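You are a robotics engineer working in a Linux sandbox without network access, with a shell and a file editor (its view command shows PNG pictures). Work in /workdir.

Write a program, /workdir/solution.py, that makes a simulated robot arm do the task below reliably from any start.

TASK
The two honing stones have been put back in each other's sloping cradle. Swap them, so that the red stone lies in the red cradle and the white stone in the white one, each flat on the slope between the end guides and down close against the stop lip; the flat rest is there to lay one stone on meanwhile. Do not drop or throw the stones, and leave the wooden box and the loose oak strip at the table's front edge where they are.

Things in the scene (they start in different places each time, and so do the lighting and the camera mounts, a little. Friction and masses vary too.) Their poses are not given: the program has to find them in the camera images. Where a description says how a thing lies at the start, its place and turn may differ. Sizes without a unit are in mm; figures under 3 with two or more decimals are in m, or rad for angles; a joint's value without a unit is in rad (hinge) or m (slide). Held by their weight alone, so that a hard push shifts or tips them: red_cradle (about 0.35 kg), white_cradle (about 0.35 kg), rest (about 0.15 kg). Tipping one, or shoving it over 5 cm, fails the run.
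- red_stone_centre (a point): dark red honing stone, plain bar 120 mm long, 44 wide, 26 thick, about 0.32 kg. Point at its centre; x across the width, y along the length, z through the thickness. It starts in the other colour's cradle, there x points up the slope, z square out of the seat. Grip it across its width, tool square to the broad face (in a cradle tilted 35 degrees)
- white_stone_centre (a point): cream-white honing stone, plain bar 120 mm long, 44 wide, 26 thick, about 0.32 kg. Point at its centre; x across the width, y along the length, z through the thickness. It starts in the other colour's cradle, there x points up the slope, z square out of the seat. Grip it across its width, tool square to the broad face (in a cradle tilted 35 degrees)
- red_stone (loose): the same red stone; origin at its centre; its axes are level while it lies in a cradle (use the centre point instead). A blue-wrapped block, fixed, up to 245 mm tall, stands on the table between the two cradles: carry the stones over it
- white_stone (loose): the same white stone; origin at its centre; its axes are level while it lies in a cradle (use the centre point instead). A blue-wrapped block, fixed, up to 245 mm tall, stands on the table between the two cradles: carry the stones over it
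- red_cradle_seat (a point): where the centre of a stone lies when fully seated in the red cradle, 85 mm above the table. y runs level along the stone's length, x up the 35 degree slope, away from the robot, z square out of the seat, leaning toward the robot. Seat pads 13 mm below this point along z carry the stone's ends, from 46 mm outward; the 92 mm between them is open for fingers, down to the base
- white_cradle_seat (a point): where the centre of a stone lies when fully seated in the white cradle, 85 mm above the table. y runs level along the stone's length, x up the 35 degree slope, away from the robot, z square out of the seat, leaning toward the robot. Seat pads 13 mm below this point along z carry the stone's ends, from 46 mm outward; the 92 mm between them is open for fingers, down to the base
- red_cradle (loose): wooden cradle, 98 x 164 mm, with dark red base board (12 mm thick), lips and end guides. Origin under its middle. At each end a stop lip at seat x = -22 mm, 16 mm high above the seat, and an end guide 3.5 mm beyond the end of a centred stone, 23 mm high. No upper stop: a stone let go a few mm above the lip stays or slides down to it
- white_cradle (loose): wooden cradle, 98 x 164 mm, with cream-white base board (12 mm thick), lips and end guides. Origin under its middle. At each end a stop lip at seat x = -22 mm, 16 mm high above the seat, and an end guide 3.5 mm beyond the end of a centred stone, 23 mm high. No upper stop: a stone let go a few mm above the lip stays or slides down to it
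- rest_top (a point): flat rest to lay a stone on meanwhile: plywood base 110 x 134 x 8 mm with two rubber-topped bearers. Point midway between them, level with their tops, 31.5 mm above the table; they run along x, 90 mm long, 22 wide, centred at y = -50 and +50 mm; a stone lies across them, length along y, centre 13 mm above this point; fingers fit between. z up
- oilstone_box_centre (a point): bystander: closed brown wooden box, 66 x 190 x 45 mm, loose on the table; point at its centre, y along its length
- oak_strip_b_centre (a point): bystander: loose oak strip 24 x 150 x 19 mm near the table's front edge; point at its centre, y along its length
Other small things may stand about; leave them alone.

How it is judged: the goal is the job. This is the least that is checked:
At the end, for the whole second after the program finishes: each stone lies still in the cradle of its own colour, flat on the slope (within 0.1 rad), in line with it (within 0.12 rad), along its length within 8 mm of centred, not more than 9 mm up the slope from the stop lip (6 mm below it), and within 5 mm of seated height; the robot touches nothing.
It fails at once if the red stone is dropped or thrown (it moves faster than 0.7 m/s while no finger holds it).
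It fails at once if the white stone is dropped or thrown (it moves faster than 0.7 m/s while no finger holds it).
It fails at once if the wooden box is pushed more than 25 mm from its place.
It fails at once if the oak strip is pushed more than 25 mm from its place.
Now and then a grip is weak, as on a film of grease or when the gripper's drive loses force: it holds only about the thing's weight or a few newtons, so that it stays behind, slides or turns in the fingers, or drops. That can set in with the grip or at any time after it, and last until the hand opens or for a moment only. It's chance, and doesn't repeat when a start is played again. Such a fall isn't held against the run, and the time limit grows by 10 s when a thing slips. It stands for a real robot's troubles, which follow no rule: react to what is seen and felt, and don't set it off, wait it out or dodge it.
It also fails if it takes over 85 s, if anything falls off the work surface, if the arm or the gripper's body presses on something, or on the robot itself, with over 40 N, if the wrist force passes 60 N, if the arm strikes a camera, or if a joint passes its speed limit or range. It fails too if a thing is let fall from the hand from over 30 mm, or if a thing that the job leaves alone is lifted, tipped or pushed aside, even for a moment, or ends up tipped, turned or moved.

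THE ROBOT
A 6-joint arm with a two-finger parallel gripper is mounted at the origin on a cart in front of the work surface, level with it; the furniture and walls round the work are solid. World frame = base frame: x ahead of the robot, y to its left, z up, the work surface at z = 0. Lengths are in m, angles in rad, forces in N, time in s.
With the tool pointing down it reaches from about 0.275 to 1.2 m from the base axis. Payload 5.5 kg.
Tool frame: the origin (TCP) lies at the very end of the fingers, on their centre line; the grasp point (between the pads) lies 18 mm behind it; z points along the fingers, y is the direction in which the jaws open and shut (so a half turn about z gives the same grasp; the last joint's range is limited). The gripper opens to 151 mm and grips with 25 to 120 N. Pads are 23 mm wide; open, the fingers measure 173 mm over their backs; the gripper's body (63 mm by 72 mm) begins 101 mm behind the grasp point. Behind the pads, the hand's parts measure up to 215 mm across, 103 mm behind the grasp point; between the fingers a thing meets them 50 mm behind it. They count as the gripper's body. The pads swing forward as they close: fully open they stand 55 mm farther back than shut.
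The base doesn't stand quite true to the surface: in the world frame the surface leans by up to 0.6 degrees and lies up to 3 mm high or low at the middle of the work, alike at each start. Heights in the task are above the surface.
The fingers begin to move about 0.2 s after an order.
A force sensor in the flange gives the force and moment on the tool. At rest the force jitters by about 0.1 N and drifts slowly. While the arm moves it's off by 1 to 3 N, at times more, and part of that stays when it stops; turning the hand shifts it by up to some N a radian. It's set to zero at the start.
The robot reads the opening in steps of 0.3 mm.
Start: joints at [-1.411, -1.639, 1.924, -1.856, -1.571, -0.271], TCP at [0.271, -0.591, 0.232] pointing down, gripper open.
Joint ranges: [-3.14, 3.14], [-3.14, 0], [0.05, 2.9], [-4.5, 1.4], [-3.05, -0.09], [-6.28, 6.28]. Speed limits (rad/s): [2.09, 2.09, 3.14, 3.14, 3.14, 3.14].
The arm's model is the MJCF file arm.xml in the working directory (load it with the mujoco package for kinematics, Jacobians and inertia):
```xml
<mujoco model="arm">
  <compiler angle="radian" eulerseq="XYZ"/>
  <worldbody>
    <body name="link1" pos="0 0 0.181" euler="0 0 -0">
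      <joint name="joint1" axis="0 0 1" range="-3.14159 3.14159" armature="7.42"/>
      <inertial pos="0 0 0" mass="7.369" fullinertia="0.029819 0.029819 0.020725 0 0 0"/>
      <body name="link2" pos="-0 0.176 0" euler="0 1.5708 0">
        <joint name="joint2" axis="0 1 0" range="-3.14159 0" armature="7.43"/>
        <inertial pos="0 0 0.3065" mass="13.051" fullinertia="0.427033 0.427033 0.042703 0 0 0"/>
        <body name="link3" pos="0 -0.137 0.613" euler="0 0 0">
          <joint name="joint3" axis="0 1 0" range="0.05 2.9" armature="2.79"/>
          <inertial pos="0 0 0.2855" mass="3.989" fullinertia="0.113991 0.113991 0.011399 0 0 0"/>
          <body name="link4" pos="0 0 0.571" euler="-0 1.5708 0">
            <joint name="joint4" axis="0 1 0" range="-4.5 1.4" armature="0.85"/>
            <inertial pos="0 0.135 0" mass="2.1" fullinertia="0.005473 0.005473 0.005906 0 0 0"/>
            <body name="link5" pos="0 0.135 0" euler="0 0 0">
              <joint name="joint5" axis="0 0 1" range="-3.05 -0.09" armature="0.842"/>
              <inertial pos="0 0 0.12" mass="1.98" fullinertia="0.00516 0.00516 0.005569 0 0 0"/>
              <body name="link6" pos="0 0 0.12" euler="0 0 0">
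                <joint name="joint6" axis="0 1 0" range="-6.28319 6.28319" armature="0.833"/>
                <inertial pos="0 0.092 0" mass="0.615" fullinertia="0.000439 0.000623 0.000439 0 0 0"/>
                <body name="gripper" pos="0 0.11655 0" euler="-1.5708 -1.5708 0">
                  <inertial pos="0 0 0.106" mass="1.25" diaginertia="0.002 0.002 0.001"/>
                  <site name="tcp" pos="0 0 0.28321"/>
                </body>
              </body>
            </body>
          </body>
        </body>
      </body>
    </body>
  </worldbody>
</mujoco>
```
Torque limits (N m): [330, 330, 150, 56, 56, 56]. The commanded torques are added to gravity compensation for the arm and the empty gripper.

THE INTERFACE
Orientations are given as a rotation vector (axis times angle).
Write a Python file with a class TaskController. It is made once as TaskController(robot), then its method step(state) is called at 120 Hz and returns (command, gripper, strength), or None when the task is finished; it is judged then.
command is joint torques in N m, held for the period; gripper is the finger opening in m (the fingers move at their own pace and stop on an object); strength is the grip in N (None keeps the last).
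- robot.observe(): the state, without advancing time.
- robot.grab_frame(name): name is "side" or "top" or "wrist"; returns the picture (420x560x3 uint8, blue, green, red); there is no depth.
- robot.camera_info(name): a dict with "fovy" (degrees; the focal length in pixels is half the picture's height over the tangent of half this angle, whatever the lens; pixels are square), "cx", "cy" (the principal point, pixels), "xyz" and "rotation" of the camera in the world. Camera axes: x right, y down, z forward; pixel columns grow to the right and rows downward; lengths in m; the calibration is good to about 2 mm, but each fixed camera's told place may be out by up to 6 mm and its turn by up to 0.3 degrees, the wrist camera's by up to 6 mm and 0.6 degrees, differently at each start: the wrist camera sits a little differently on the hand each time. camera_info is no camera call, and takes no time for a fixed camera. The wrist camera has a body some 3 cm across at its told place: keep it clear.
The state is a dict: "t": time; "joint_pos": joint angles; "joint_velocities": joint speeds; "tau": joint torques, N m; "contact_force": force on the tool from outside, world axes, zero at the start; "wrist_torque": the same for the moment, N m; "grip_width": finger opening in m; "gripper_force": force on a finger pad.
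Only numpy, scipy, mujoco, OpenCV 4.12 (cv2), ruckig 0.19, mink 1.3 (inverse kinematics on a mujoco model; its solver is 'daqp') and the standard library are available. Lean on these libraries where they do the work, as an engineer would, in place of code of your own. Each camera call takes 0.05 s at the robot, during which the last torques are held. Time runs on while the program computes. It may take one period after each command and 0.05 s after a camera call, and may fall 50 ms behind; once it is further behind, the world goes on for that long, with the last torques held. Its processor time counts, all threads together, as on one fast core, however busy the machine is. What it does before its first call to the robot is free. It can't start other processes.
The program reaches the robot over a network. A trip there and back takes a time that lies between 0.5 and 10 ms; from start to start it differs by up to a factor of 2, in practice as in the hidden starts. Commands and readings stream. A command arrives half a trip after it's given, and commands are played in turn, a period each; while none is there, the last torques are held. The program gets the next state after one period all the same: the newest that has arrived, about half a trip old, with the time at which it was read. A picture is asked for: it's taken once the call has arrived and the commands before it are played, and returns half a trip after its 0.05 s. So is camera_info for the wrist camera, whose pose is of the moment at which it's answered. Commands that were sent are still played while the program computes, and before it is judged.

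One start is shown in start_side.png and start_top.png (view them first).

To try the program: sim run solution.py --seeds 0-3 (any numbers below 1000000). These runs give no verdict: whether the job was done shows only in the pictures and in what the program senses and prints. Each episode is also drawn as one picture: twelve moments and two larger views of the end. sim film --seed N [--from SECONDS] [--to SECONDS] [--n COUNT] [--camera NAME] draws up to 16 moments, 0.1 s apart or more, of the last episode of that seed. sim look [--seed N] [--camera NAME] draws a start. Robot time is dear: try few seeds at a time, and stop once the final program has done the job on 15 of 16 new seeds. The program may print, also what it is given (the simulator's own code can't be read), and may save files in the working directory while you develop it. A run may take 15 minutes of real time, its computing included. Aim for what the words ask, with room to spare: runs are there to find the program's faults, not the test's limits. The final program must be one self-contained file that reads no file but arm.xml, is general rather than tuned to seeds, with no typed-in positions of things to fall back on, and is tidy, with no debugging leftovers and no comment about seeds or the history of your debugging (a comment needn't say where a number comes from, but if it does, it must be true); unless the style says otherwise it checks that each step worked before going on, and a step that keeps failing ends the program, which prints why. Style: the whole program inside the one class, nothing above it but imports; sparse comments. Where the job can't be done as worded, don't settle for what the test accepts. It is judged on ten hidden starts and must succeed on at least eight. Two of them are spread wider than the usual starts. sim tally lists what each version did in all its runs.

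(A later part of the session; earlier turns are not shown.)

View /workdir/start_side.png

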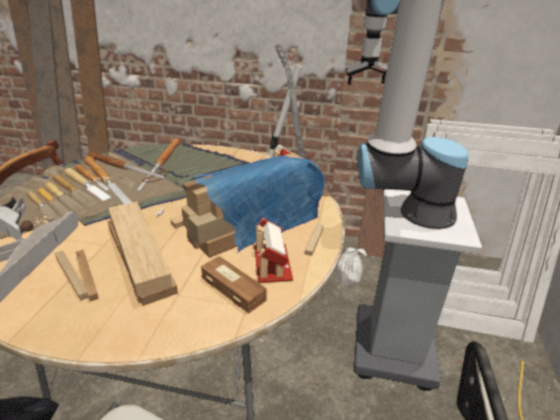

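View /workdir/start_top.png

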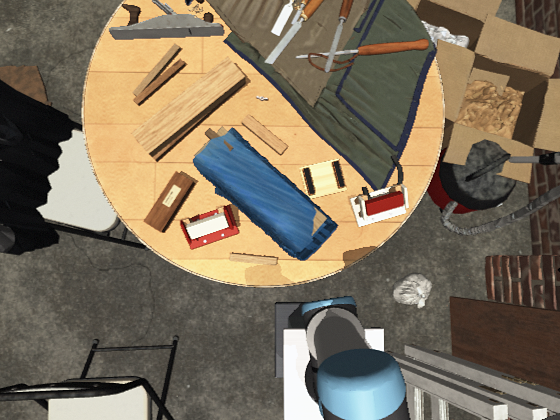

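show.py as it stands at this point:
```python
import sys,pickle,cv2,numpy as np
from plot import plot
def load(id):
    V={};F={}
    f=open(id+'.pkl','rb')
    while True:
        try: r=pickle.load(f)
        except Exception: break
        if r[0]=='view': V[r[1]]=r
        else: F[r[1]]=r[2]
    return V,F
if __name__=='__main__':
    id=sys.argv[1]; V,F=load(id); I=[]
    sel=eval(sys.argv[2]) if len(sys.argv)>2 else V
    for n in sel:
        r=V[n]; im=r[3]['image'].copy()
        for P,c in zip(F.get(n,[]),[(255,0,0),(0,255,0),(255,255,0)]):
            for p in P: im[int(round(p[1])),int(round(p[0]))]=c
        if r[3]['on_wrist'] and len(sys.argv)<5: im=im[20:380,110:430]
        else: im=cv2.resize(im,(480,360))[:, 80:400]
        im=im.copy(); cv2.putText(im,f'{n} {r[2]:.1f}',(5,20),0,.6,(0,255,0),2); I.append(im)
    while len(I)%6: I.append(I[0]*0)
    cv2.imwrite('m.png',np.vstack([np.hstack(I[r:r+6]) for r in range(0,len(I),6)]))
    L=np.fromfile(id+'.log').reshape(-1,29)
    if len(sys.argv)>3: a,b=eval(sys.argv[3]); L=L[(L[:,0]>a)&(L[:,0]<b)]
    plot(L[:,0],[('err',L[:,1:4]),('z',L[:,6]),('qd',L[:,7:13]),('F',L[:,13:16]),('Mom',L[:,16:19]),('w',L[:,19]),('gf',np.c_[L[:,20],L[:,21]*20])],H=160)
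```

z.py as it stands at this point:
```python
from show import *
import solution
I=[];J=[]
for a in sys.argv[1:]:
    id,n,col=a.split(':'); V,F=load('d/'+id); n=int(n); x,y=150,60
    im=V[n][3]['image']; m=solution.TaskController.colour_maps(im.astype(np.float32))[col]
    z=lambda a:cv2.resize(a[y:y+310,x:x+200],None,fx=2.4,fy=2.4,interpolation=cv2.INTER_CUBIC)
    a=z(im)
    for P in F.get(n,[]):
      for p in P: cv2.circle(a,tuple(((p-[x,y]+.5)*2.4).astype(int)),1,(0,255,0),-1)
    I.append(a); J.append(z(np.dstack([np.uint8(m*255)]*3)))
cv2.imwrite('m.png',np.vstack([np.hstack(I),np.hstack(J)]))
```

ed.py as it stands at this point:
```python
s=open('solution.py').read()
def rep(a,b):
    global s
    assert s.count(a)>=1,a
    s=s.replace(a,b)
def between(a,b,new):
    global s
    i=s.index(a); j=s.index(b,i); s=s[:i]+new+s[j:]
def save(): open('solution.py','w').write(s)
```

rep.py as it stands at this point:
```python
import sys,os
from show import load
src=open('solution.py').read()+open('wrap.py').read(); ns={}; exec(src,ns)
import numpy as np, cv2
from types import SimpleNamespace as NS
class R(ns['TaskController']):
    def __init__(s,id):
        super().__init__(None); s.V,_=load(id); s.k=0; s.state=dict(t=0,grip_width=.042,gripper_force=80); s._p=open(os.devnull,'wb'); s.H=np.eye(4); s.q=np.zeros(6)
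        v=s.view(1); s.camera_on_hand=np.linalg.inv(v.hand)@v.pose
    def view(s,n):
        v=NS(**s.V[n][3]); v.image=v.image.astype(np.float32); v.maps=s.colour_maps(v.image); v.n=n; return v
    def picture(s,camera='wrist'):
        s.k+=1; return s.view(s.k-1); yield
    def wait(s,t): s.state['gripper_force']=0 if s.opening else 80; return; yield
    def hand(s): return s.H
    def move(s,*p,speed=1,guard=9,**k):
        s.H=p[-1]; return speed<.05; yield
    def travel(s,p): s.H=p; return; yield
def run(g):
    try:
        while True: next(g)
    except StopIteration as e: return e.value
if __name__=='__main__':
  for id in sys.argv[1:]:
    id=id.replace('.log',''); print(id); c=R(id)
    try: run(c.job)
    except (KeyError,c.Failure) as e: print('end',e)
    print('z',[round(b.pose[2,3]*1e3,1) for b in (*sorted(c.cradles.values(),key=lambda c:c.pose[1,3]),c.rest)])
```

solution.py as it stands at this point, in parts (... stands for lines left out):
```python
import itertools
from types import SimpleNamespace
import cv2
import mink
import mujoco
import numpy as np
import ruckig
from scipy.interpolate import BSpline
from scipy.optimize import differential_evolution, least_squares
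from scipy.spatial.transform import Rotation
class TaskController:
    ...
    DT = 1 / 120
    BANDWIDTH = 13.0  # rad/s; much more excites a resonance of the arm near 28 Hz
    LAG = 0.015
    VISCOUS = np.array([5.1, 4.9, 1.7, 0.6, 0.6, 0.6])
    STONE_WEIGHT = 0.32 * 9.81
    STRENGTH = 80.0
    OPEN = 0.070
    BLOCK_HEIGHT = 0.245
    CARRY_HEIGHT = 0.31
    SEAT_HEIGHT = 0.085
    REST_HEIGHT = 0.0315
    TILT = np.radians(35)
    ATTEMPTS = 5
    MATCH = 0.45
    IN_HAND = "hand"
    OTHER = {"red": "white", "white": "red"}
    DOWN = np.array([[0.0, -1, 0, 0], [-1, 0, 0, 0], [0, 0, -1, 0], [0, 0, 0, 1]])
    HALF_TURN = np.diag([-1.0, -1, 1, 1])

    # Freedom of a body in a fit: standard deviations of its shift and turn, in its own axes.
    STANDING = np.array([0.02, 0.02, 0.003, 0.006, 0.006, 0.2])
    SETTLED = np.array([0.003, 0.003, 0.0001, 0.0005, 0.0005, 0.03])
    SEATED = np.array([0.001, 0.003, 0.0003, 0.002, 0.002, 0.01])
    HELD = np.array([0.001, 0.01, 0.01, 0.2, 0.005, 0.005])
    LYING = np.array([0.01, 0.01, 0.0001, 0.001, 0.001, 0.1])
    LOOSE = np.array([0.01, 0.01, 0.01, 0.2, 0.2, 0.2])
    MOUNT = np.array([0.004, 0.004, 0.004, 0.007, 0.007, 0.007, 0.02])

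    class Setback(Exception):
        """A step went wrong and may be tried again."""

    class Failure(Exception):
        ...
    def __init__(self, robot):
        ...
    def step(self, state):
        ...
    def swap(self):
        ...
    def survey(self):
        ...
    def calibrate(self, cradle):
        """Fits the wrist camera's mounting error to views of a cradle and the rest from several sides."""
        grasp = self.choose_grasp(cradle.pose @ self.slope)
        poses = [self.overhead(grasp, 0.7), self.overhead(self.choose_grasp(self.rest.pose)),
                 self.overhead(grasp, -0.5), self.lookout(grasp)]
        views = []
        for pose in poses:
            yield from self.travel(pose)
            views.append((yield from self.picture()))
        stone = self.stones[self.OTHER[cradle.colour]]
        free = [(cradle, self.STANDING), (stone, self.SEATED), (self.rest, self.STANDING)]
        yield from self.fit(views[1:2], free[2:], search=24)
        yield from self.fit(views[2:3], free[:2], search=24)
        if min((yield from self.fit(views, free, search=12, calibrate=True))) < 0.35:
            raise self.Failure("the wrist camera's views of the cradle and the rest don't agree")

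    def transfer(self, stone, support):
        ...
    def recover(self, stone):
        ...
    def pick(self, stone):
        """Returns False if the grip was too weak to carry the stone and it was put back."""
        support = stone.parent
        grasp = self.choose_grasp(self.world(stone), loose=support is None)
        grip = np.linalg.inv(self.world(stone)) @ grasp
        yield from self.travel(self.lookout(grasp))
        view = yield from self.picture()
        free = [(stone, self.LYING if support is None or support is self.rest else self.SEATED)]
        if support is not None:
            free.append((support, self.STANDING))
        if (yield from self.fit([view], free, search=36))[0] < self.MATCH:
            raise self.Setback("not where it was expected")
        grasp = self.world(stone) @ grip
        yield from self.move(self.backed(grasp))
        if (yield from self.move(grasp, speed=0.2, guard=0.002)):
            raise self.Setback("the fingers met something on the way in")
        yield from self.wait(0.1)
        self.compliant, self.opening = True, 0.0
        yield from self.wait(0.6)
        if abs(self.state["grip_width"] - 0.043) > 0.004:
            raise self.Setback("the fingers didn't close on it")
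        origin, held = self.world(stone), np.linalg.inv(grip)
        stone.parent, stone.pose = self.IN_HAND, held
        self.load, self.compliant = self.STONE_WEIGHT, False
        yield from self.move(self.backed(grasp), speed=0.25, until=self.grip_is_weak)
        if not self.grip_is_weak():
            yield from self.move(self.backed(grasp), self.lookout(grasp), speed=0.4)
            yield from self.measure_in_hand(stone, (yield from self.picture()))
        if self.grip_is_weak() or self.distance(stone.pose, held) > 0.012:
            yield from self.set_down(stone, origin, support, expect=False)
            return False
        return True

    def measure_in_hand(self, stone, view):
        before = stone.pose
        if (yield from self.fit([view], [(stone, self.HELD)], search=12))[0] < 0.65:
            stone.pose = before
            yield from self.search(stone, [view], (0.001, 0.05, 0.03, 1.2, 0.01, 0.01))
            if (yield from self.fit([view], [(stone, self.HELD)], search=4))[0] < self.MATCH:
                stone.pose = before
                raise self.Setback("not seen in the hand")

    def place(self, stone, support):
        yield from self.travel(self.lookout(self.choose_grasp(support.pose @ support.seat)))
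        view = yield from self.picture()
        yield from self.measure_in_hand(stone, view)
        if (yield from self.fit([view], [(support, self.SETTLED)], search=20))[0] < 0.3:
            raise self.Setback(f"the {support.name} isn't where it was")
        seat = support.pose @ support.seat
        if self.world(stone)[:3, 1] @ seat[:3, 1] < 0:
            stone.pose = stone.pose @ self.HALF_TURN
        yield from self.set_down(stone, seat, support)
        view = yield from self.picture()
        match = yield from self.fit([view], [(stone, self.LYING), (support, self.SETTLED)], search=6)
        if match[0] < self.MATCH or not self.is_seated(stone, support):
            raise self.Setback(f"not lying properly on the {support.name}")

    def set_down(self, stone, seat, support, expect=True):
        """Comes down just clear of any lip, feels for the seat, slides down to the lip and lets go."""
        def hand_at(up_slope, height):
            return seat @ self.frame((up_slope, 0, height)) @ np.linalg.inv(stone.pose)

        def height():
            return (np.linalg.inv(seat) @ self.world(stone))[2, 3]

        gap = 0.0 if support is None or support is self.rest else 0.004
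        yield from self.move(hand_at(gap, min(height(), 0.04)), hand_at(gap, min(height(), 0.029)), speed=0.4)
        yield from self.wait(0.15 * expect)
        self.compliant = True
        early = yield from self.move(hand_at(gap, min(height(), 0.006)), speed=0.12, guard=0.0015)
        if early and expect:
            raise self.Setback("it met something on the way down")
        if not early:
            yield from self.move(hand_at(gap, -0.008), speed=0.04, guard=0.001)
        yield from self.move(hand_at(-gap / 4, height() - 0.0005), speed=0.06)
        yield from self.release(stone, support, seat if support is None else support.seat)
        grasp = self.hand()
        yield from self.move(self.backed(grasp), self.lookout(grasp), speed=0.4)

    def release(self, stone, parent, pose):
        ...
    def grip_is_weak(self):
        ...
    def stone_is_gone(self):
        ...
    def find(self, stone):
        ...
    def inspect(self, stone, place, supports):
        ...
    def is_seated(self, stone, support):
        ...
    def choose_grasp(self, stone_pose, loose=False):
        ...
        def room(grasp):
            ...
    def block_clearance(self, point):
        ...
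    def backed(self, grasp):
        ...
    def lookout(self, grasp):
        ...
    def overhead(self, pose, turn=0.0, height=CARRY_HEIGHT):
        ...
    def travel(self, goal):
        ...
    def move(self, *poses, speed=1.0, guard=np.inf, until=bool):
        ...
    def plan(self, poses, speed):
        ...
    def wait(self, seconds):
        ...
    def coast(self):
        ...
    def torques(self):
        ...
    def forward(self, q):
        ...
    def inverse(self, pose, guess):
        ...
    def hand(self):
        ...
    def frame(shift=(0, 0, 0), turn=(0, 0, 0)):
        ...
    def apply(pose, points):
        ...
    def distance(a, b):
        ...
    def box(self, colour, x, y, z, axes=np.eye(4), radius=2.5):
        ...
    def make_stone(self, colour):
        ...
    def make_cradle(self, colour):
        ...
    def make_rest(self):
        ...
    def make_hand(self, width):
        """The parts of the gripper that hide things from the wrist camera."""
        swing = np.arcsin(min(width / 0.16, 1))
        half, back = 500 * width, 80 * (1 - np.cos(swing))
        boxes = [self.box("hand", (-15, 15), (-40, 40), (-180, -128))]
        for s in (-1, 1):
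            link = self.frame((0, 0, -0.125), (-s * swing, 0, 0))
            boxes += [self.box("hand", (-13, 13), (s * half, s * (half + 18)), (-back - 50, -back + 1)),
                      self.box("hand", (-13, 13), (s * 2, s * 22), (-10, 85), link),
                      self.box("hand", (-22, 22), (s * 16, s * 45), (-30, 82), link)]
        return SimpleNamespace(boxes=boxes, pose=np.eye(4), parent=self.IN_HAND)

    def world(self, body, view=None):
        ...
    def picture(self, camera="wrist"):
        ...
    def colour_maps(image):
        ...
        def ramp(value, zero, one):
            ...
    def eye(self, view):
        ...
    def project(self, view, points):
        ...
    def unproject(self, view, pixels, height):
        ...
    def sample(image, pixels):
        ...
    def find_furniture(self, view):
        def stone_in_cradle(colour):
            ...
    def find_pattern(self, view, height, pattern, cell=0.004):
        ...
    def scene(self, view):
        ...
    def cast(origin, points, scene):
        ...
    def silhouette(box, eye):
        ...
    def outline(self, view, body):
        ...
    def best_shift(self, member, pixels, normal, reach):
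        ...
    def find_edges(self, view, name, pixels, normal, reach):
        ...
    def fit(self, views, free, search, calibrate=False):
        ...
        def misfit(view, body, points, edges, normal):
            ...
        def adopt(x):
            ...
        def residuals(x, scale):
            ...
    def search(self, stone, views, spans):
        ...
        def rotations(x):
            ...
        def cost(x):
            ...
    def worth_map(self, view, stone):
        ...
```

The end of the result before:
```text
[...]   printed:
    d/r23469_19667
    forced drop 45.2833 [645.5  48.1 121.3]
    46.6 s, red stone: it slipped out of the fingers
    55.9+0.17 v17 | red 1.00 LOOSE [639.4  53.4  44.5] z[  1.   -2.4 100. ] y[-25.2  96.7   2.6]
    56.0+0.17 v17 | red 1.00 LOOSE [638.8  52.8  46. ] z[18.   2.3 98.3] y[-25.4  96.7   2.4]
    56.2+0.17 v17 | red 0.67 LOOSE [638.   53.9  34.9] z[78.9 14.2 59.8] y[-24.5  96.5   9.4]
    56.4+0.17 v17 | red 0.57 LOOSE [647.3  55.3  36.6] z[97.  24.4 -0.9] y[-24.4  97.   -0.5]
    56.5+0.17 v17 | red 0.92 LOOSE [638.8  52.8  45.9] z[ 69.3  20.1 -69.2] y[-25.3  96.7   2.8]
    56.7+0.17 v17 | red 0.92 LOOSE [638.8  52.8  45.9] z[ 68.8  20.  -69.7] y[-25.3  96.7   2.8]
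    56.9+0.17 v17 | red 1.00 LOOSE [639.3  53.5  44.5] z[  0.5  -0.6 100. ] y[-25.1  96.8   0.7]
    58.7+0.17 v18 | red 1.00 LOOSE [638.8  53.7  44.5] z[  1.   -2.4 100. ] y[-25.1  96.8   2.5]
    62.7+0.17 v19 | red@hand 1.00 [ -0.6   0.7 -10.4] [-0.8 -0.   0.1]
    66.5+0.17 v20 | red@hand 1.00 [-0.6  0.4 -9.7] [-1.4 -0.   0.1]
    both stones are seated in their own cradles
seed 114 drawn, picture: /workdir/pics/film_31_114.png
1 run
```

```bash
cd /workdir; grep -A16 "seed 125:" o1.txt; grep "v[67] " o1.txt; python show.py d/r23333_19587 "[1]" "11,20"; python z.py r23333_19587:6:white r23333_19587:7:white r23333_19611:7:white r23394_19916:13:white
```

View /workdir/m.png

View /workdir/m2.png

```text
seed 125: ran (33.69 s, 1.17 s of it while the program computed)
  peaks (forces smoothed over 0.04 s; joint_speed as a share of its limit): {'wrist_N': 19.44, 'joint_speed': 0.38}
  printed:
    d/r23333_19587
    9.0+0.17 v2 | rest 0.97 [4.9 2.3 1. ] [-0.1 -0.   0.3]
    9.2+0.17 v3 | red cradle 0.86 [ 6.7  6.6 -0.2] [ 0.5 -0.1 -2.3] | white 0.96 [-0.5 -0.   0.1] [-0.  -0.  -0.1]
    9.3+0.22 v4 | red cradle 0.85 [-0.7 -1.2 -0.5] [ 0.  -0.1  0.1] | white 0.96 [ 0.1 -0.   0.2] [0. 0. 0.] | rest 0.97 [ 0.3 -1.1 -0.9] [-0.1  0.   0.2]
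    mount [-1.9  0.1  0.2  3.   3.8 -1.7  1.1]
    10.3+0.17 v5 | white 0.99 [0.2 0.  0.2] [ 0.   0.  -0.1] | red cradle 0.87 [ 0.2  0.  -0.3] [-0. -0.  0.]
    14.3+0.17 v6 | white@hand 0.88 [-0.1 -0.6  0.1] [-0.7  0.  -0. ]
    16.7+0.17 v7 | white@hand 0.90 [-0.  -1.7  3.6] [-6.3  0.   0. ]
    16.9+0.17 v7 | rest 1.00 [0.  0.1 0. ] [-0.  -0.  -0.1]
    18.6 s, white stone: it met something on the way down
    20.2+0.17 v8 | white@hand 0.85 [-0.1 -1.9  4.4] [-6.9  0.   0.1]
    20.3+0.17 v8 | rest 1.00 [ 0.4 -0.1  0. ] [-0.  -0.   0.2]
    22.0 s, white stone: it met something on the way down
    23.6+0.17 v9 | white@hand 0.85 [-0.1 -2.1  5.1] [-7.2  0.   0.1]
    14.2+0.17 v6 | white@hand 0.98 [-0.4 -0.3  0.2] [ 0.1  0.  -0. ]
    16.9+0.17 v7 | white@hand 0.98 [ 0.7  0.2 -5.1] [-0.8 -0.  -0. ]
    17.1+0.17 v7 | rest 1.00 [-0.5 -0.2  0. ] [-0.  -0.   0.1]
    13.9+0.17 v6 | white@hand 0.98 [-0.3 -0.4 -2.1] [-0.3  0.  -0. ]
    16.2+0.17 v7 | white@hand 1.00 [-0.4 -0.2 -1.4] [-0.1  0.  -0.1]
    16.4+0.17 v7 | rest 1.00 [-0.4 -0.1 -0. ] [0. 0. 0.]
    14.6+0.17 v6 | white@hand 0.98 [ 0.5 -0.3 -0.3] [ 0.1 -0.  -0. ]
    17.5+0.17 v7 | white@hand 0.90 [ 1.2 -0.1 -3.9] [-0.6 -0.   0.1]
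    17.7+0.17 v7 | rest 0.97 [ 0.4 -0.2  0. ] [-0.  -0.   0.2]
    14.3+0.17 v6 | white@hand 0.88 [-0.1 -0.6  0.1] [-0.7  0.  -0. ]
    16.7+0.17 v7 | white@hand 0.90 [-0.  -1.7  3.6] [-6.3  0.   0. ]
    16.9+0.17 v7 | rest 1.00 [0.  0.1 0. ] [-0.  -0.  -0.1]
```

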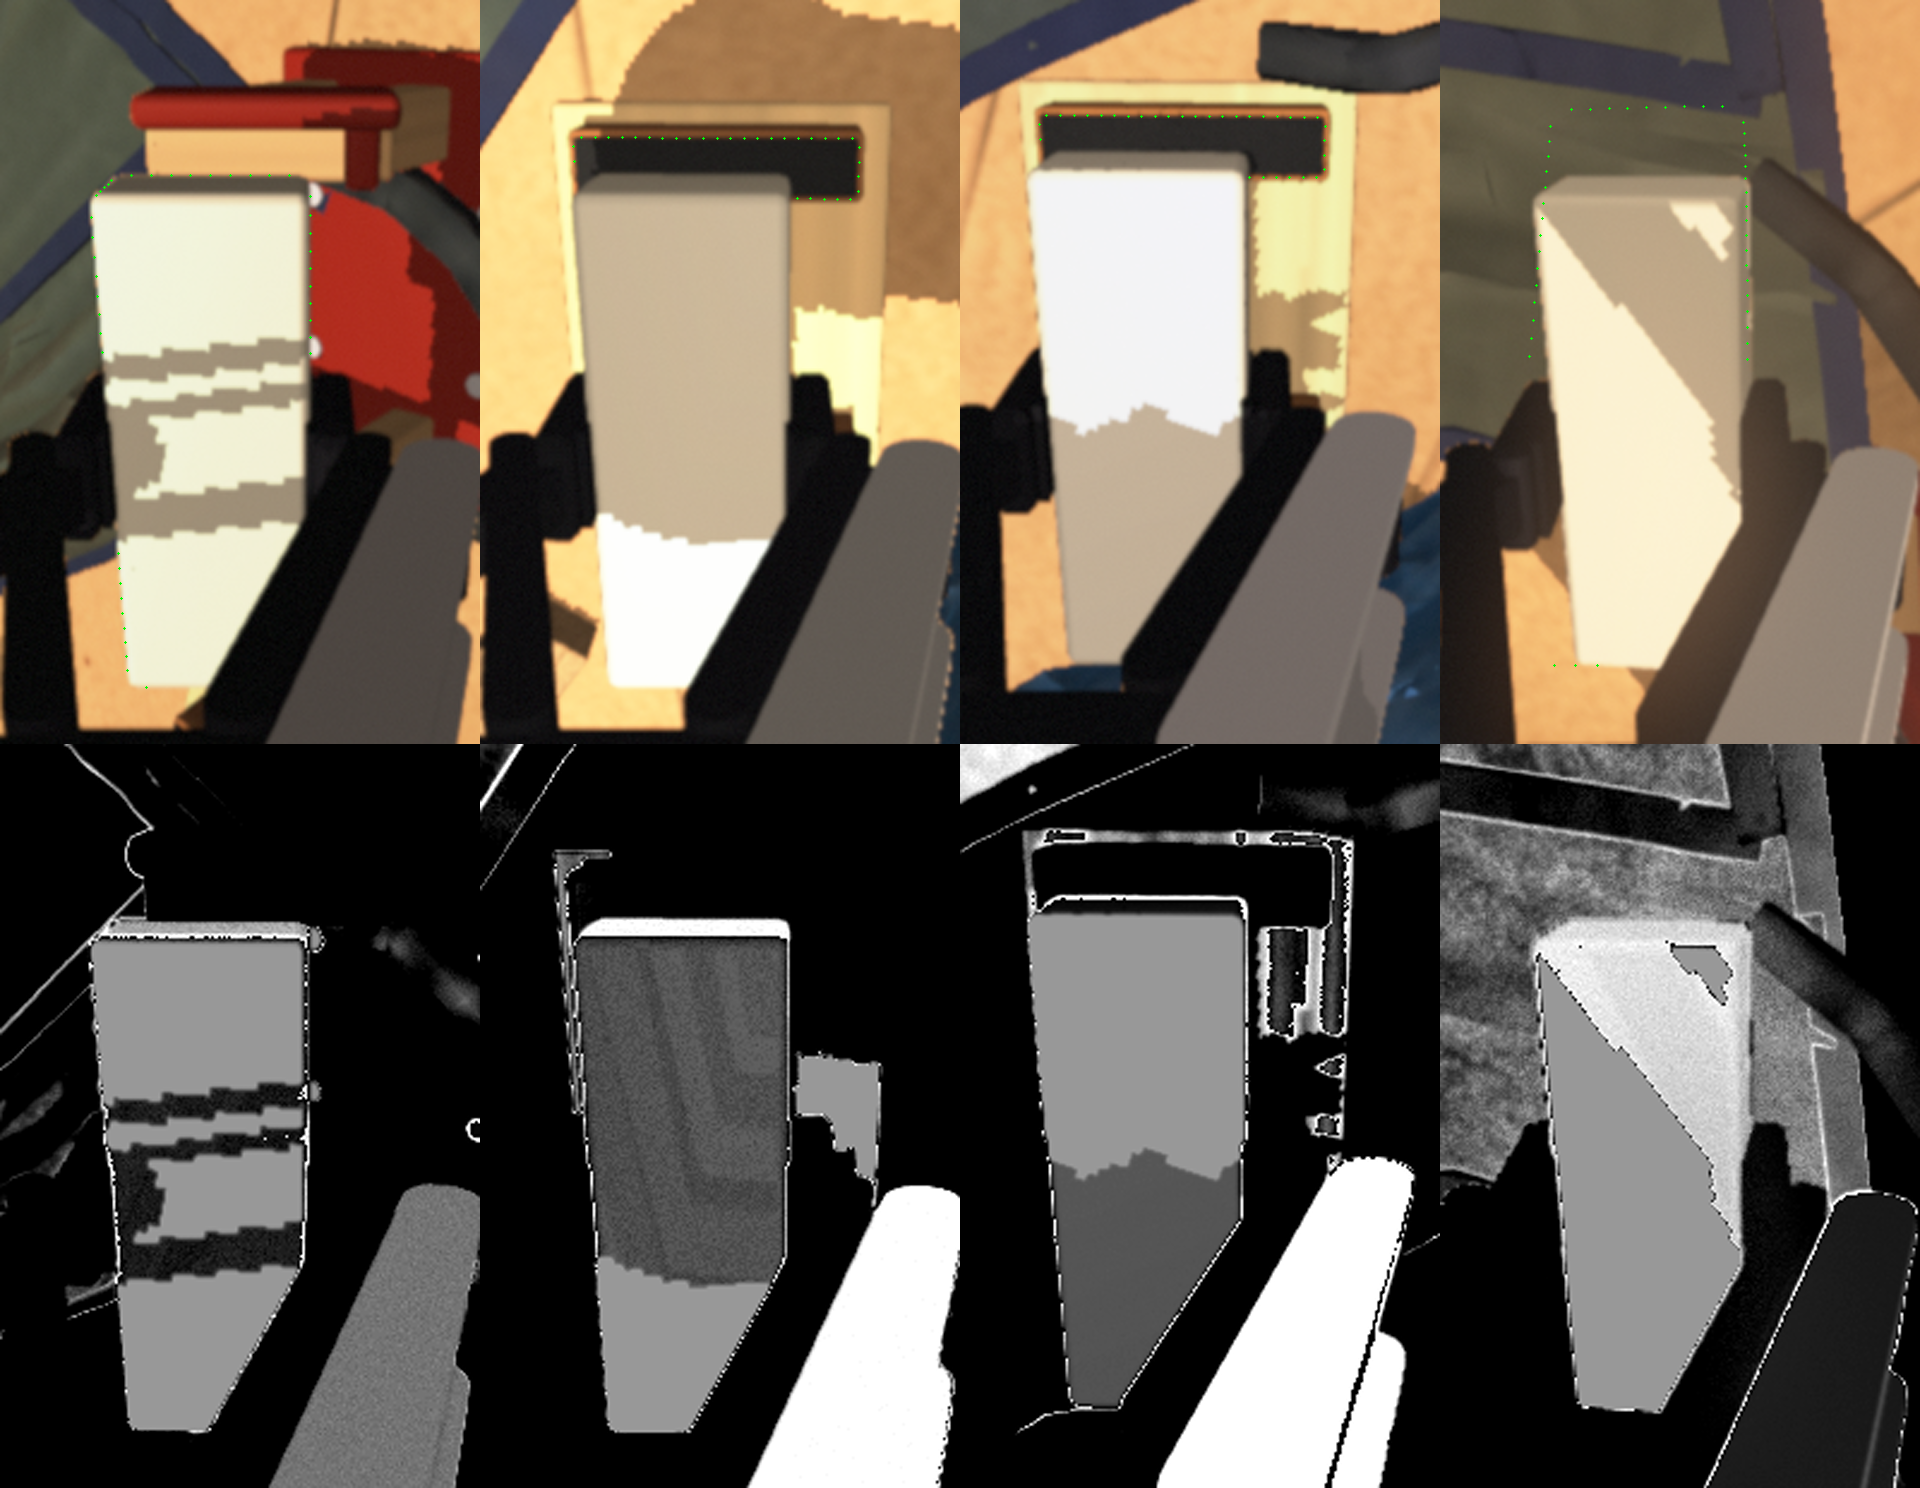

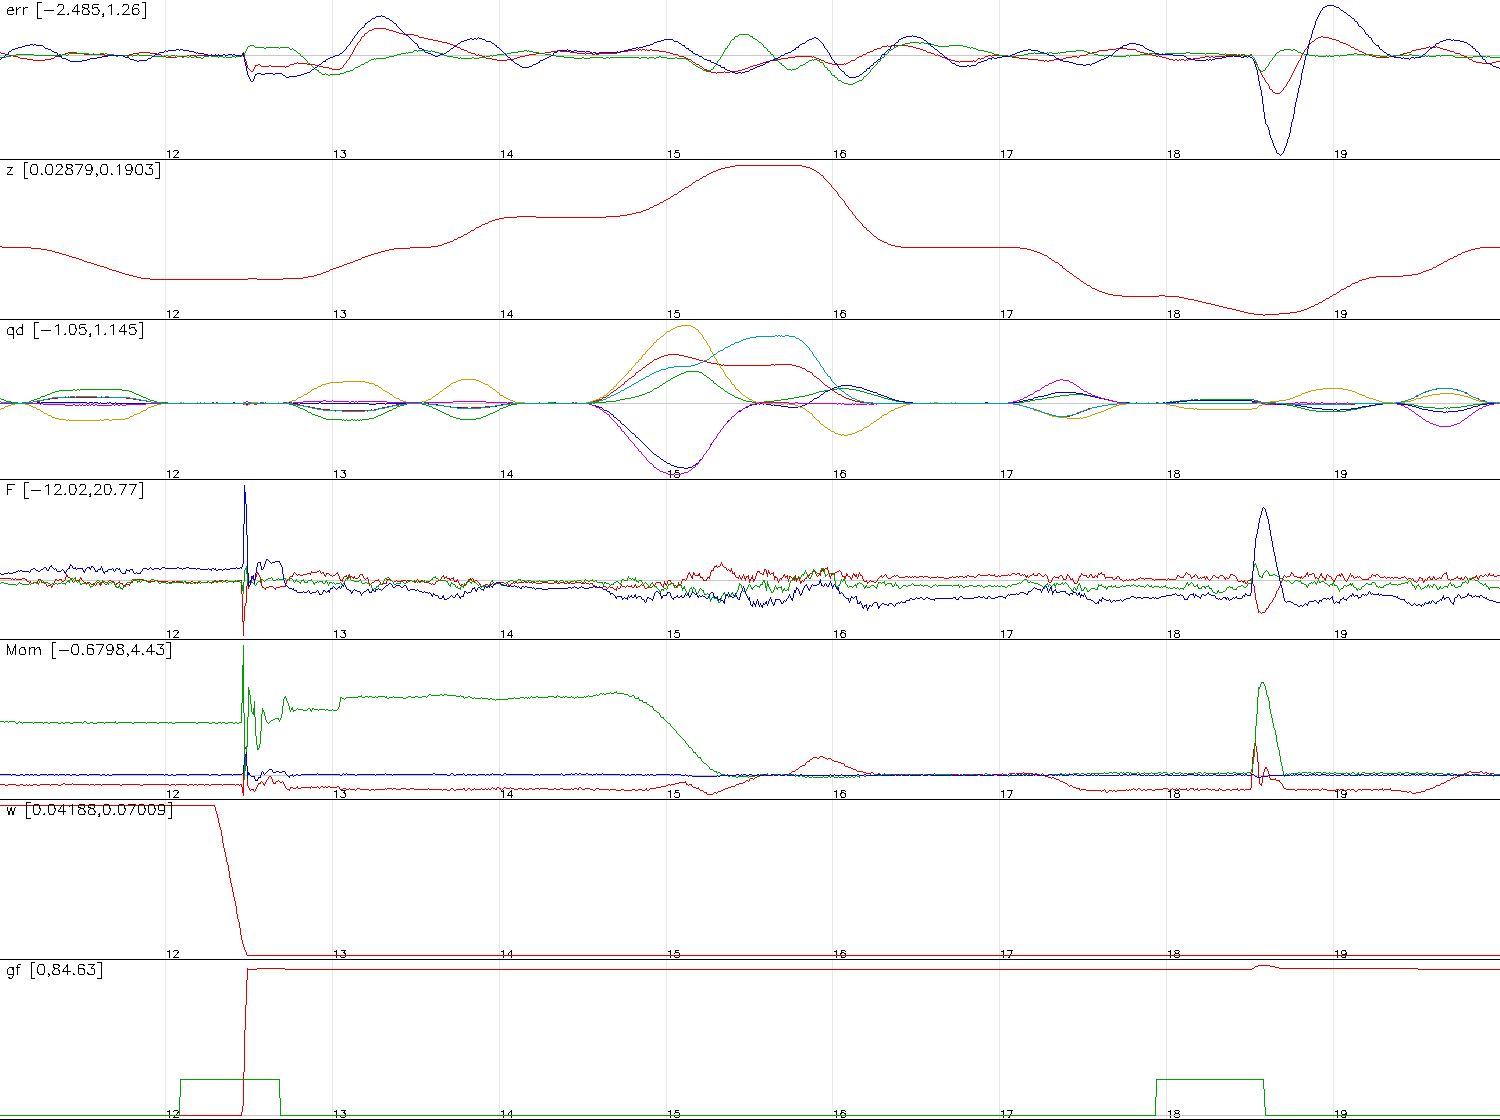

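```bash
cd /workdir; cat > e6.py <<'E'
from ed import *
rep("(-180, -128)","(-180, -133)")
rep("(s * 2, s * 22), (-10, 85), link","(s * 5, s * 22), (-10, 85), link")
between("    def measure_in_hand","    def place",'''    def measure_in_hand(self, stone, view):
        before = stone.pose
        match = (yield from self.fit([view], [(stone, self.HELD)], search=12))[0]
        if match < 0.75:
            nearby, stone.pose = stone.pose, before
            yield from self.search(stone, [view], (0.001, 0.05, 0.03, 1.2, 0.01, 0.01))
            slipped = (yield from self.fit([view], [(stone, self.SLIPPED)], search=4))[0]
            if slipped > match + 0.15:
                match = slipped
            else:
                stone.pose = nearby
        if match < self.MATCH:
            raise self.Setback("not seen in the hand")

''')
rep("    HELD = np.array([0.001, 0.01, 0.01, 0.2, 0.005, 0.005])\n","    HELD = np.array([0.001, 0.005, 0.003, 0.02, 0.003, 0.003])\n    SLIPPED = np.array([0.001, 0.01, 0.01, 0.2, 0.003, 0.003])\n")
rep("min(height(), 0.006)","min(height(), 0.008)")
rep("if early and expect:","if early and expect and gap:")
save()
E
python e6.py
cat > t4.py <<'E'
from rep import *
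import glob,io,contextlib
I=[]
for id in sorted(glob.glob('d/r*.log'))[2:]:
    id=id[:-4]; c=R(id); out=''
    with contextlib.redirect_stdout(io.StringIO()):
        run(c.survey()); near=min(c.cradles.values(),key=lambda b:c.distance(b.pose,c.rest.pose)); run(c.calibrate(near))
        for n in c.V:
            v=c.view(n); w=abs(v.gripper.boxes[1].pose[1,3])-.009
            if n<5 or not .019<w<.023: continue
            col='red' if v.maps['red'][150:210,215:250].mean()>.5 else 'white'; st=c.stones[col]; o=c.stones[c.OTHER[col]]
            o.parent=None; o.pose=c.frame((0,0,-5)); st.parent='hand'; st.pose=nom=np.linalg.inv(c.frame((0,0,-.021))@c.DOWN)
            try: run(c.measure_in_hand(st,v))
            except c.Setback: out+=' LOST'
            e=np.linalg.inv(nom)@st.pose; out+=f' | {n}{col[0]} {e[1,3]*1e3:.1f} {e[2,3]*1e3:.1f} {np.degrees(e[2,1]):.1f}'
            if n==7 and len(I)<12:
                im=v.image.astype(np.uint8)
                for p in c.outline(v,st)[1]: cv2.circle(im,tuple(p.round().astype(int)),1,(0,255,0),-1)
                I.append(im[100:400,150:330])
    print(id[2:],out)
cv2.imwrite('m.png',cv2.resize(np.vstack([np.hstack(I[:6]),np.hstack(I[6:])]),None,fx=1.5,fy=1.5))
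E
python t4.py
```

View /workdir/m.png

```text
r22131_19390  | 6w -0.3 0.2 -0.4 | 7w -0.4 -1.5 -0.1
r22131_19496  | 6r -0.4 -0.4 -0.0 | 7r -0.7 -0.5 -0.1 | 10w -0.7 0.7 -0.1 | 11w -0.4 0.3 0.3 | 14r -0.6 0.0 -0.0 | 15r -0.5 0.6 -0.3
r22131_19632  | 6r 0.2 -1.3 -0.3 | 7r -0.2 -0.9 -0.4 | 10w -0.6 -0.7 0.2 | 11w -0.6 -0.6 0.3
r22131_19858  | 6w -1.4 0.2 0.2 | 7w -0.4 -0.8 0.2 | 10r 0.4 -1.5 -0.4 | 11r 0.1 -1.0 -0.0 | 14w -0.1 -0.5 -0.2 | 15w 0.0 -0.1 -0.5
r22152_19463  | 6r -0.8 -0.3 -0.3 | 7r -1.0 -0.2 0.1 | 10w -0.4 1.3 -0.1 | 11w -0.0 -0.8 0.0
r22174_19876  | 6r -0.2 -1.0 -0.4 | 7r -0.5 -0.7 -0.1 | 10w -0.7 1.8 0.2 | 11w -0.4 0.2 0.1
r22292_19360  | 6w -1.0 0.0 -0.1 | 7w -0.1 -2.3 -0.0 | 10r -0.5 -0.4 -0.4 | 11r -0.7 0.3 -0.2 | 14w -0.1 -2.5 1.1 | 15w -0.5 -0.1 0.7
r22292_19537  | 6w -0.1 -0.4 0.1 | 7w -0.4 -1.1 -0.4 | 10r -0.2 -1.4 -0.0 | 11r -0.3 -0.6 0.1 | 14w 0.1 -1.2 -0.1 | 15w -0.0 0.6 0.2
r22292_19874  | 6w -0.3 -3.0 -0.4 | 7w -0.4 -3.5 0.6 | 10r -0.1 -0.6 0.2 | 11r -0.3 0.0 -0.1 | 14w -0.2 -1.9 0.4 | 15w -0.4 0.3 0.1
r22292_19928  | 6r -0.1 -0.7 -0.2 | 7r -0.5 -0.4 -0.3 | 10w -0.7 0.2 -0.2 | 11w -0.7 0.1 -0.4 | 14r -0.3 -5.8 0.3 | 15r -0.7 -2.1 0.1
r22343_19470  | 6r 0.1 -0.7 -0.1 | 7r -0.2 -0.9 -0.0 | 10w -0.5 -0.1 -0.1 | 11w -0.2 -1.4 -0.2 | 14r -0.2 -1.5 0.3 | 15r -0.0 -1.3 0.1
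r22344_19530  | 6r 0.1 -0.8 -0.1 | 7r -0.3 -0.5 0.1 | 10w -0.4 0.1 -0.2 | 11w -0.2 -0.6 -0.1 | 14r -0.1 -1.4 0.4 | 15r 0.2 -1.3 -0.0
r22344_19709  | 6w -0.5 0.1 -0.5 | 7w -0.6 -0.0 0.1 | 10r -0.2 -0.8 0.1 | 11r -0.5 -0.3 -0.3 | 14w -0.0 -0.9 0.4 | 15w 0.1 -0.3 0.1
r22347_19550  | 6r -0.4 -0.6 -0.1 | 7r -0.5 -0.2 -0.2 | 10w -0.5 -0.0 -0.3 | 11w -0.7 0.1 -0.1
r22638_19858  | 6w -1.6 0.5 -0.0 | 7w -0.4 -1.1 0.0 | 13r -0.1 -8.4 -0.1 | 14r -1.0 -3.3 -0.1 | 17w -0.0 -0.7 0.3 | 18w -0.1 -0.3 0.0
r22745_19878  | 6r -0.4 -0.5 -0.2 | 7r -0.5 -0.4 0.3 | 10w -0.4 -0.5 0.1
r22798_19629  | 6w -0.3 -0.3 -0.0 | 7w -0.2 -2.0 -0.3 | 10r 0.0 -1.1 -0.1 | 11r -0.3 1.1 -0.0 | 14w -0.2 -0.9 -0.3
r22854_19606 
r23333_19587  | 6w -0.6 -0.0 -0.5 | 7w -0.9 -0.5 -0.0 | 8w -0.9 -0.5 0.0 | 9w -0.9 -0.4 0.0 | 10w -0.9 -0.3 -0.1 | 11w -0.9 -0.4 -0.1
r23333_19611  | 6w -0.3 0.2 0.1 | 7w 0.1 -4.2 -0.4 | 10r -0.3 -0.2 0.1 | 11r -0.2 -0.6 -0.1 | 15w -0.2 -2.4 -0.7 | 16w -0.3 -0.4 0.4
r23333_19640  | 6w -0.3 -0.3 0.1 | 7w -0.2 -3.1 -0.3 | 10r -0.1 -5.1 0.4 | 11r -0.7 -1.1 0.2 | 14w -0.2 -1.3 -0.3 | 15w -0.4 1.0 0.4
r23333_19759  | 6w -0.6 -1.4 -0.1 | 7w -0.3 -1.2 0.1 | 10r -0.1 -1.0 0.1 | 11r 0.2 -1.2 -0.1 | 14w -0.1 -1.6 0.2 | 15w -0.1 -0.8 0.3
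r23394_19916  | 6w -0.2 0.1 -0.2 | 13w -1.9 -3.7 -0.6 | 14w -1.8 -4.5 -0.4 | 17r -0.5 -0.9 0.1 | 18r -0.6 -0.3 0.2 | 21w 0.8 -3.6 0.0 | 22w 0.3 -0.6 -0.0
r23469_19667  | 6r 0.1 -1.2 0.3 | 7r -0.2 -1.2 0.0 | 10w -0.7 -0.4 0.1 | 11w -0.6 -0.4 0.2 | 14r -0.1 -1.2 0.5 | 19r 0.5 -9.2 -0.4 | 20r -0.5 -4.4 -0.9
```

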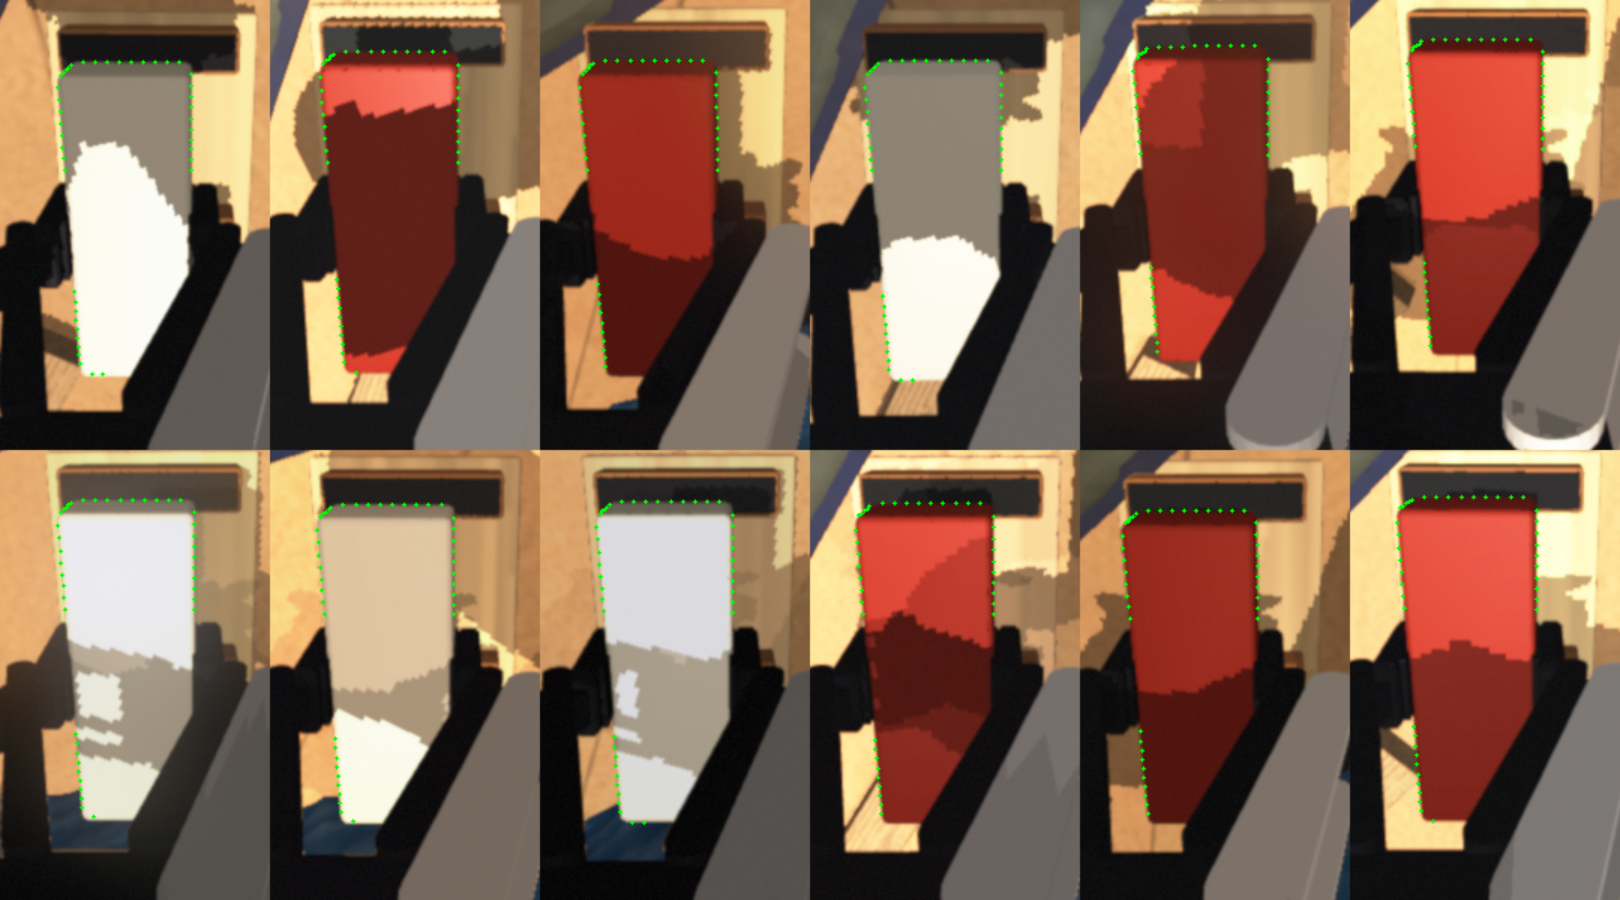

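```bash
cd /workdir; cat > e7.py <<'E'
from ed import *
rep("    HELD = np.array([0.001, 0.005, 0.003, 0.02, 0.003, 0.003])\n    SLIPPED = np.array([0.001, 0.01, 0.01, 0.2, 0.003, 0.003])\n","    GRIPPED = np.array([0.001, 0.005, 0.003, 0.02, 0.003, 0.003])\n    CARRIED = np.array([0.00005, 0.005, 0.005, 0.02, 0.0005, 0.0005])\n    SLIPPED = np.array([0.0003, 0.01, 0.01, 0.2, 0.002, 0.002])\n")
rep("def measure_in_hand(self, stone, view):","def measure_in_hand(self, stone, view, freedom):")
rep("[(stone, self.HELD)], search=12","[(stone, freedom)], search=12")
rep("(yield from self.picture()))\n        if self.grip","(yield from self.picture()), self.GRIPPED)\n        if self.grip")
rep("self.measure_in_hand(stone, view)","self.measure_in_hand(stone, view, self.CARRIED)")
rep("(0.001, 0.05, 0.03, 1.2, 0.01, 0.01)","(0.0001, 0.05, 0.03, 1.2, 0.001, 0.001)")
save()
E
python e7.py
python - <<'E'
s=open('t4.py').read()
s=s.replace("            try: run(c.measure_in_hand(st,v))","""            first=last[0]!=n-1; x=''
            if not first:
                for dz,dy,rot in ((.007,0,0),(.015,.004,0),(0,0,.15),(.01,-.01,.4)):
                    st.pose=last[1]@c.frame((0,dy,dz),(rot,0,0))
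                    try: run(c.measure_in_hand(st,v,c.CARRIED))
                    except c.Setback: x+='L'
                    e=np.linalg.inv(last[1])@st.pose; x+=f'({e[1,3]*1e3:.0f} {e[2,3]*1e3:.0f} {np.degrees(e[2,1]):.0f})'
                st.pose=last[1]
            try: run(c.measure_in_hand(st,v,c.GRIPPED if first else c.CARRIED))""").replace("out=''","out=''; last=(0,0)").replace("{np.degrees(e[2,1]):.1f}'","{np.degrees(e[2,1]):.1f} {x}' if not first else ''; last=(n,st.pose)")
open('t4.py','w').write(s)
E
python t4.py
```

```text
r22131_19390  | 7w -0.5 -1.0 -0.3 (-0 -1 0)(-8 28 35)(-2 4 8)(-4 17 22)
r22131_19496  | 7r -0.7 -0.6 -0.2 (-0 -0 -0)(-0 -0 -0)(-0 -5 8)(-3 13 22) | 11w -0.5 0.6 0.0 (0 0 0)(0 0 0)(0 -4 8)(-10 35 38) | 15r -0.5 0.7 -0.3 (0 1 -0)(0 1 -0)(0 -5 8)(-2 14 22)
r22131_19632  | 7r -0.0 -1.5 -0.5 (-0 -0 -0)(-0 -0 -0)(-2 4 8)(-3 13 22) | 11w -0.6 -0.6 0.4 (-0 0 0)(-0 0 0)(3 5 8)(-3 15 22)
r22131_19858  | 7w -0.5 -0.6 0.2 (1 -1 -0)(1 -1 -0)(-0 3 8)(-1 13 22) | 11r 0.3 -2.1 0.3 (-0 -0 1)(-0 -0 1)(-0 -4 8)(-3 14 22) | 15w -0.1 0.7 -0.6 (-0 1 -0)(-0 1 -0)(-1 6 8)(-11 36 40)
r22152_19463  | 7r -1.0 -0.4 0.1 (-0 -0 0)(-0 0 0)(-1 3 8)(-2 13 22) | 11w -0.3 0.9 -0.0 (0 -0 0)(0 -0 0)(-1 4 8)(-9 34 37)
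r22174_19876  | 7r -0.4 -1.1 -0.3 (-0 -0 0)(-0 0 0)(-2 4 8)(-2 13 22) | 11w -0.6 1.4 0.2 (0 -0 -0)(0 -0 -0)(-1 4 8)(-8 32 36)
r22292_19360  | 7w -0.3 -0.8 -0.1 (1 -1 0)(5 4 -0)(-1 3 8)(-10 11 22) | 11r -0.5 -1.1 -0.4 (0 -1 0)(0 -0 0)(-1 -0 8)(-12 34 41) | 15w -0.3 -1.1 1.2 (-0 2 0)(-0 2 0)(-1 3 7)(-13 38 42)
r22292_19537  | 7w -0.4 -0.8 -0.3 (-0 -0 -0)(-0 0 -0)(-2 5 8)(-3 14 22) | 11r -0.2 -1.5 0.3 (0 -0 0)(0 0 0)(0 -4 8)(-2 14 22) | 15w 0.3 -1.3 0.3 (0 0 0)(0 0 0)(0 1 1)(-10 32 39)
r22292_19874  | 7w -0.3 -3.8 0.2 (-0 -1 1)(-0 -0 1)(-1 3 8)(-2 13 22) | 11r -0.1 -0.7 0.4 (-0 0 0)(-0 0 0)(-1 4 8)(-11 35 41) | 15w -0.2 -0.9 0.6 (0 1 0)(0 1 0)(-1 6 8)(-10 35 39)
r22292_19928  | 7r -0.5 -0.6 -0.3 (-0 0 -0)(-0 1 -0)(-0 -3 8)(-3 13 22) | 11w -0.7 -0.2 -0.4 (0 -0 -0)(0 -0 -0)(-2 5 8)(-7 29 32) | 15r -0.1 -5.8 0.4 (0 0 0)(0 0 0)(0 -5 8)(-2 14 22)
r22343_19470  | 7r -0.2 -0.9 0.0 (-0 -0 0)(-0 0 0)(-2 4 8)(-3 14 22) | 11w -0.4 -0.4 -0.2 (0 -0 -0)(0 -0 -0)(-1 5 8)(-3 14 22) | 15r -0.1 -1.0 0.1 (0 1 -0)(0 1 -0)(0 -4 8)(-2 14 22)
r22344_19530  | 7r -0.2 -0.7 0.1 (-0 0 0)(-0 0 0)(-2 4 8)(-3 15 22) | 11w -0.3 -0.3 -0.2 (0 -0 -0)(0 -0 -0)(-1 4 8)(-8 33 35) | 15r 0.1 -0.7 0.1 (0 1 -0)(0 1 -0)(-0 -3 8)(-9 33 38)
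r22344_19709  | 7w -0.6 0.1 -0.1 (-0 0 0)(-0 0 0)(0 -5 8)(-3 14 22) | 11r -0.2 -1.6 -0.1 (-0 -1 -0)(-0 -0 0)(-0 -4 8)(-3 14 22) | 15w 0.2 -0.7 0.2 (0 0 -0)(0 0 -0)(0 -4 8)(-7 31 33)
r22347_19550  | 7r -0.4 -0.5 -0.1 (-0 0 -0)(-0 0 -0)(-1 5 8)(-3 14 22) | 11w -0.5 -0.3 -0.1 (-0 -0 0)L(-2 11 0)(-2 5 8)L(-10 11 22)
r22638_19858  | 7w -0.5 -0.6 -0.2 (1 -1 -0)(1 -1 -0)(-0 3 8)(-1 13 22) | 14r -0.0 -8.8 0.1 (0 -0 0)(0 -0 0)(-1 3 8)(-13 36 42) | 18w -0.1 -0.0 0.2 (-0 1 -0)(-0 1 -0)(-0 1 0)(-11 37 39)
r22745_19878  | 7r -0.5 -0.3 0.3 (-0 0 1)(-0 0 0)(-1 4 8)(-2 14 22)
r22798_19629  | 7w -0.5 -0.6 -0.7 (-0 0 -1)(-0 1 -1)(-2 5 8)(-3 16 22) | 11r 0.1 -1.8 -0.1 (0 -1 0)(0 -0 0)(-1 4 8)(-6 26 31)
r22854_19606 
r23333_19587  | 7w -0.8 -0.6 -0.6 (-2 8 -0)(-2 9 0)(-2 4 8)(-4 19 22) | 8w -0.8 -0.8 -0.3 (-2 10 -0)(-2 10 0)(-1 4 8)(-3 19 22) | 9w -0.8 -0.8 -0.3 (-2 11 -0)(-2 11 -0)(-0 -4 8)(-3 19 22) | 10w -0.8 -0.8 -0.3 (-2 11 -0)(-2 12 0)(-1 4 8)(-3 18 22) | 11w -0.8 -0.8 -0.4 (-2 11 -0)(-2 12 0)(0 -4 8)(-3 18 22)
r23333_19611  | 7w -0.4 -0.9 -0.6 (-0 -1 -1)(-0 -1 -1)(-6 28 31)(-8 31 34) | 11r -0.2 -0.6 -0.1 (0 -0 -0)(0 -0 -0)(-1 4 8)(-7 30 33) | 16w 0.1 -2.7 0.4 (0 -0 1)(0 -0 1)(-1 3 7)(-5 26 30)
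r23333_19640  | 7w -0.5 -1.1 -0.6 (-0 -1 -1)(4 -1 -1)(-2 5 8)(-3 15 22) | 11r -0.0 -5.2 0.4 (0 0 -0)(0 0 -0)(-1 5 8)(-6 28 32) | 15w -0.0 -0.8 0.6 (0 1 1)(0 1 1)(-1 4 8)L(-10 11 22)
r23333_19759  | 7w -0.2 -1.6 0.1 (0 -0 0)(0 0 0)(-1 3 8)(-2 13 22) | 11r 0.3 -1.6 -0.1 (0 -0 -0)(0 -0 -0)(-1 4 8)(-9 33 37) | 15w -0.0 -1.1 0.4 (0 1 0)(0 1 0)(-0 -3 8)(-7 31 33)
r23394_19916  | 14w -2.0 -3.7 -0.7 (-0 0 -0)(-0 0 -0)(-0 -0 0)(-3 14 22) | 18r -0.4 -1.2 0.2 (0 -0 0)(0 -0 0)(0 -5 8)(-2 14 22) | 22w 0.6 -2.4 -0.1 (-0 1 -0)(-0 2 0)(-1 6 8)(-13 39 42)
r23469_19667  | 7r -0.1 -1.5 0.2 (-0 -0 -0)(-0 -0 -0)(-5 25 29)(-3 14 22) | 11w -0.6 -0.3 0.2 (0 0 0)(0 0 0)(0 -4 8)(-12 36 41) | 20r 0.4 -9.3 -1.1 (-0 -0 -1)(-0 0 -1)(-1 5 8)(-3 14 22)
```

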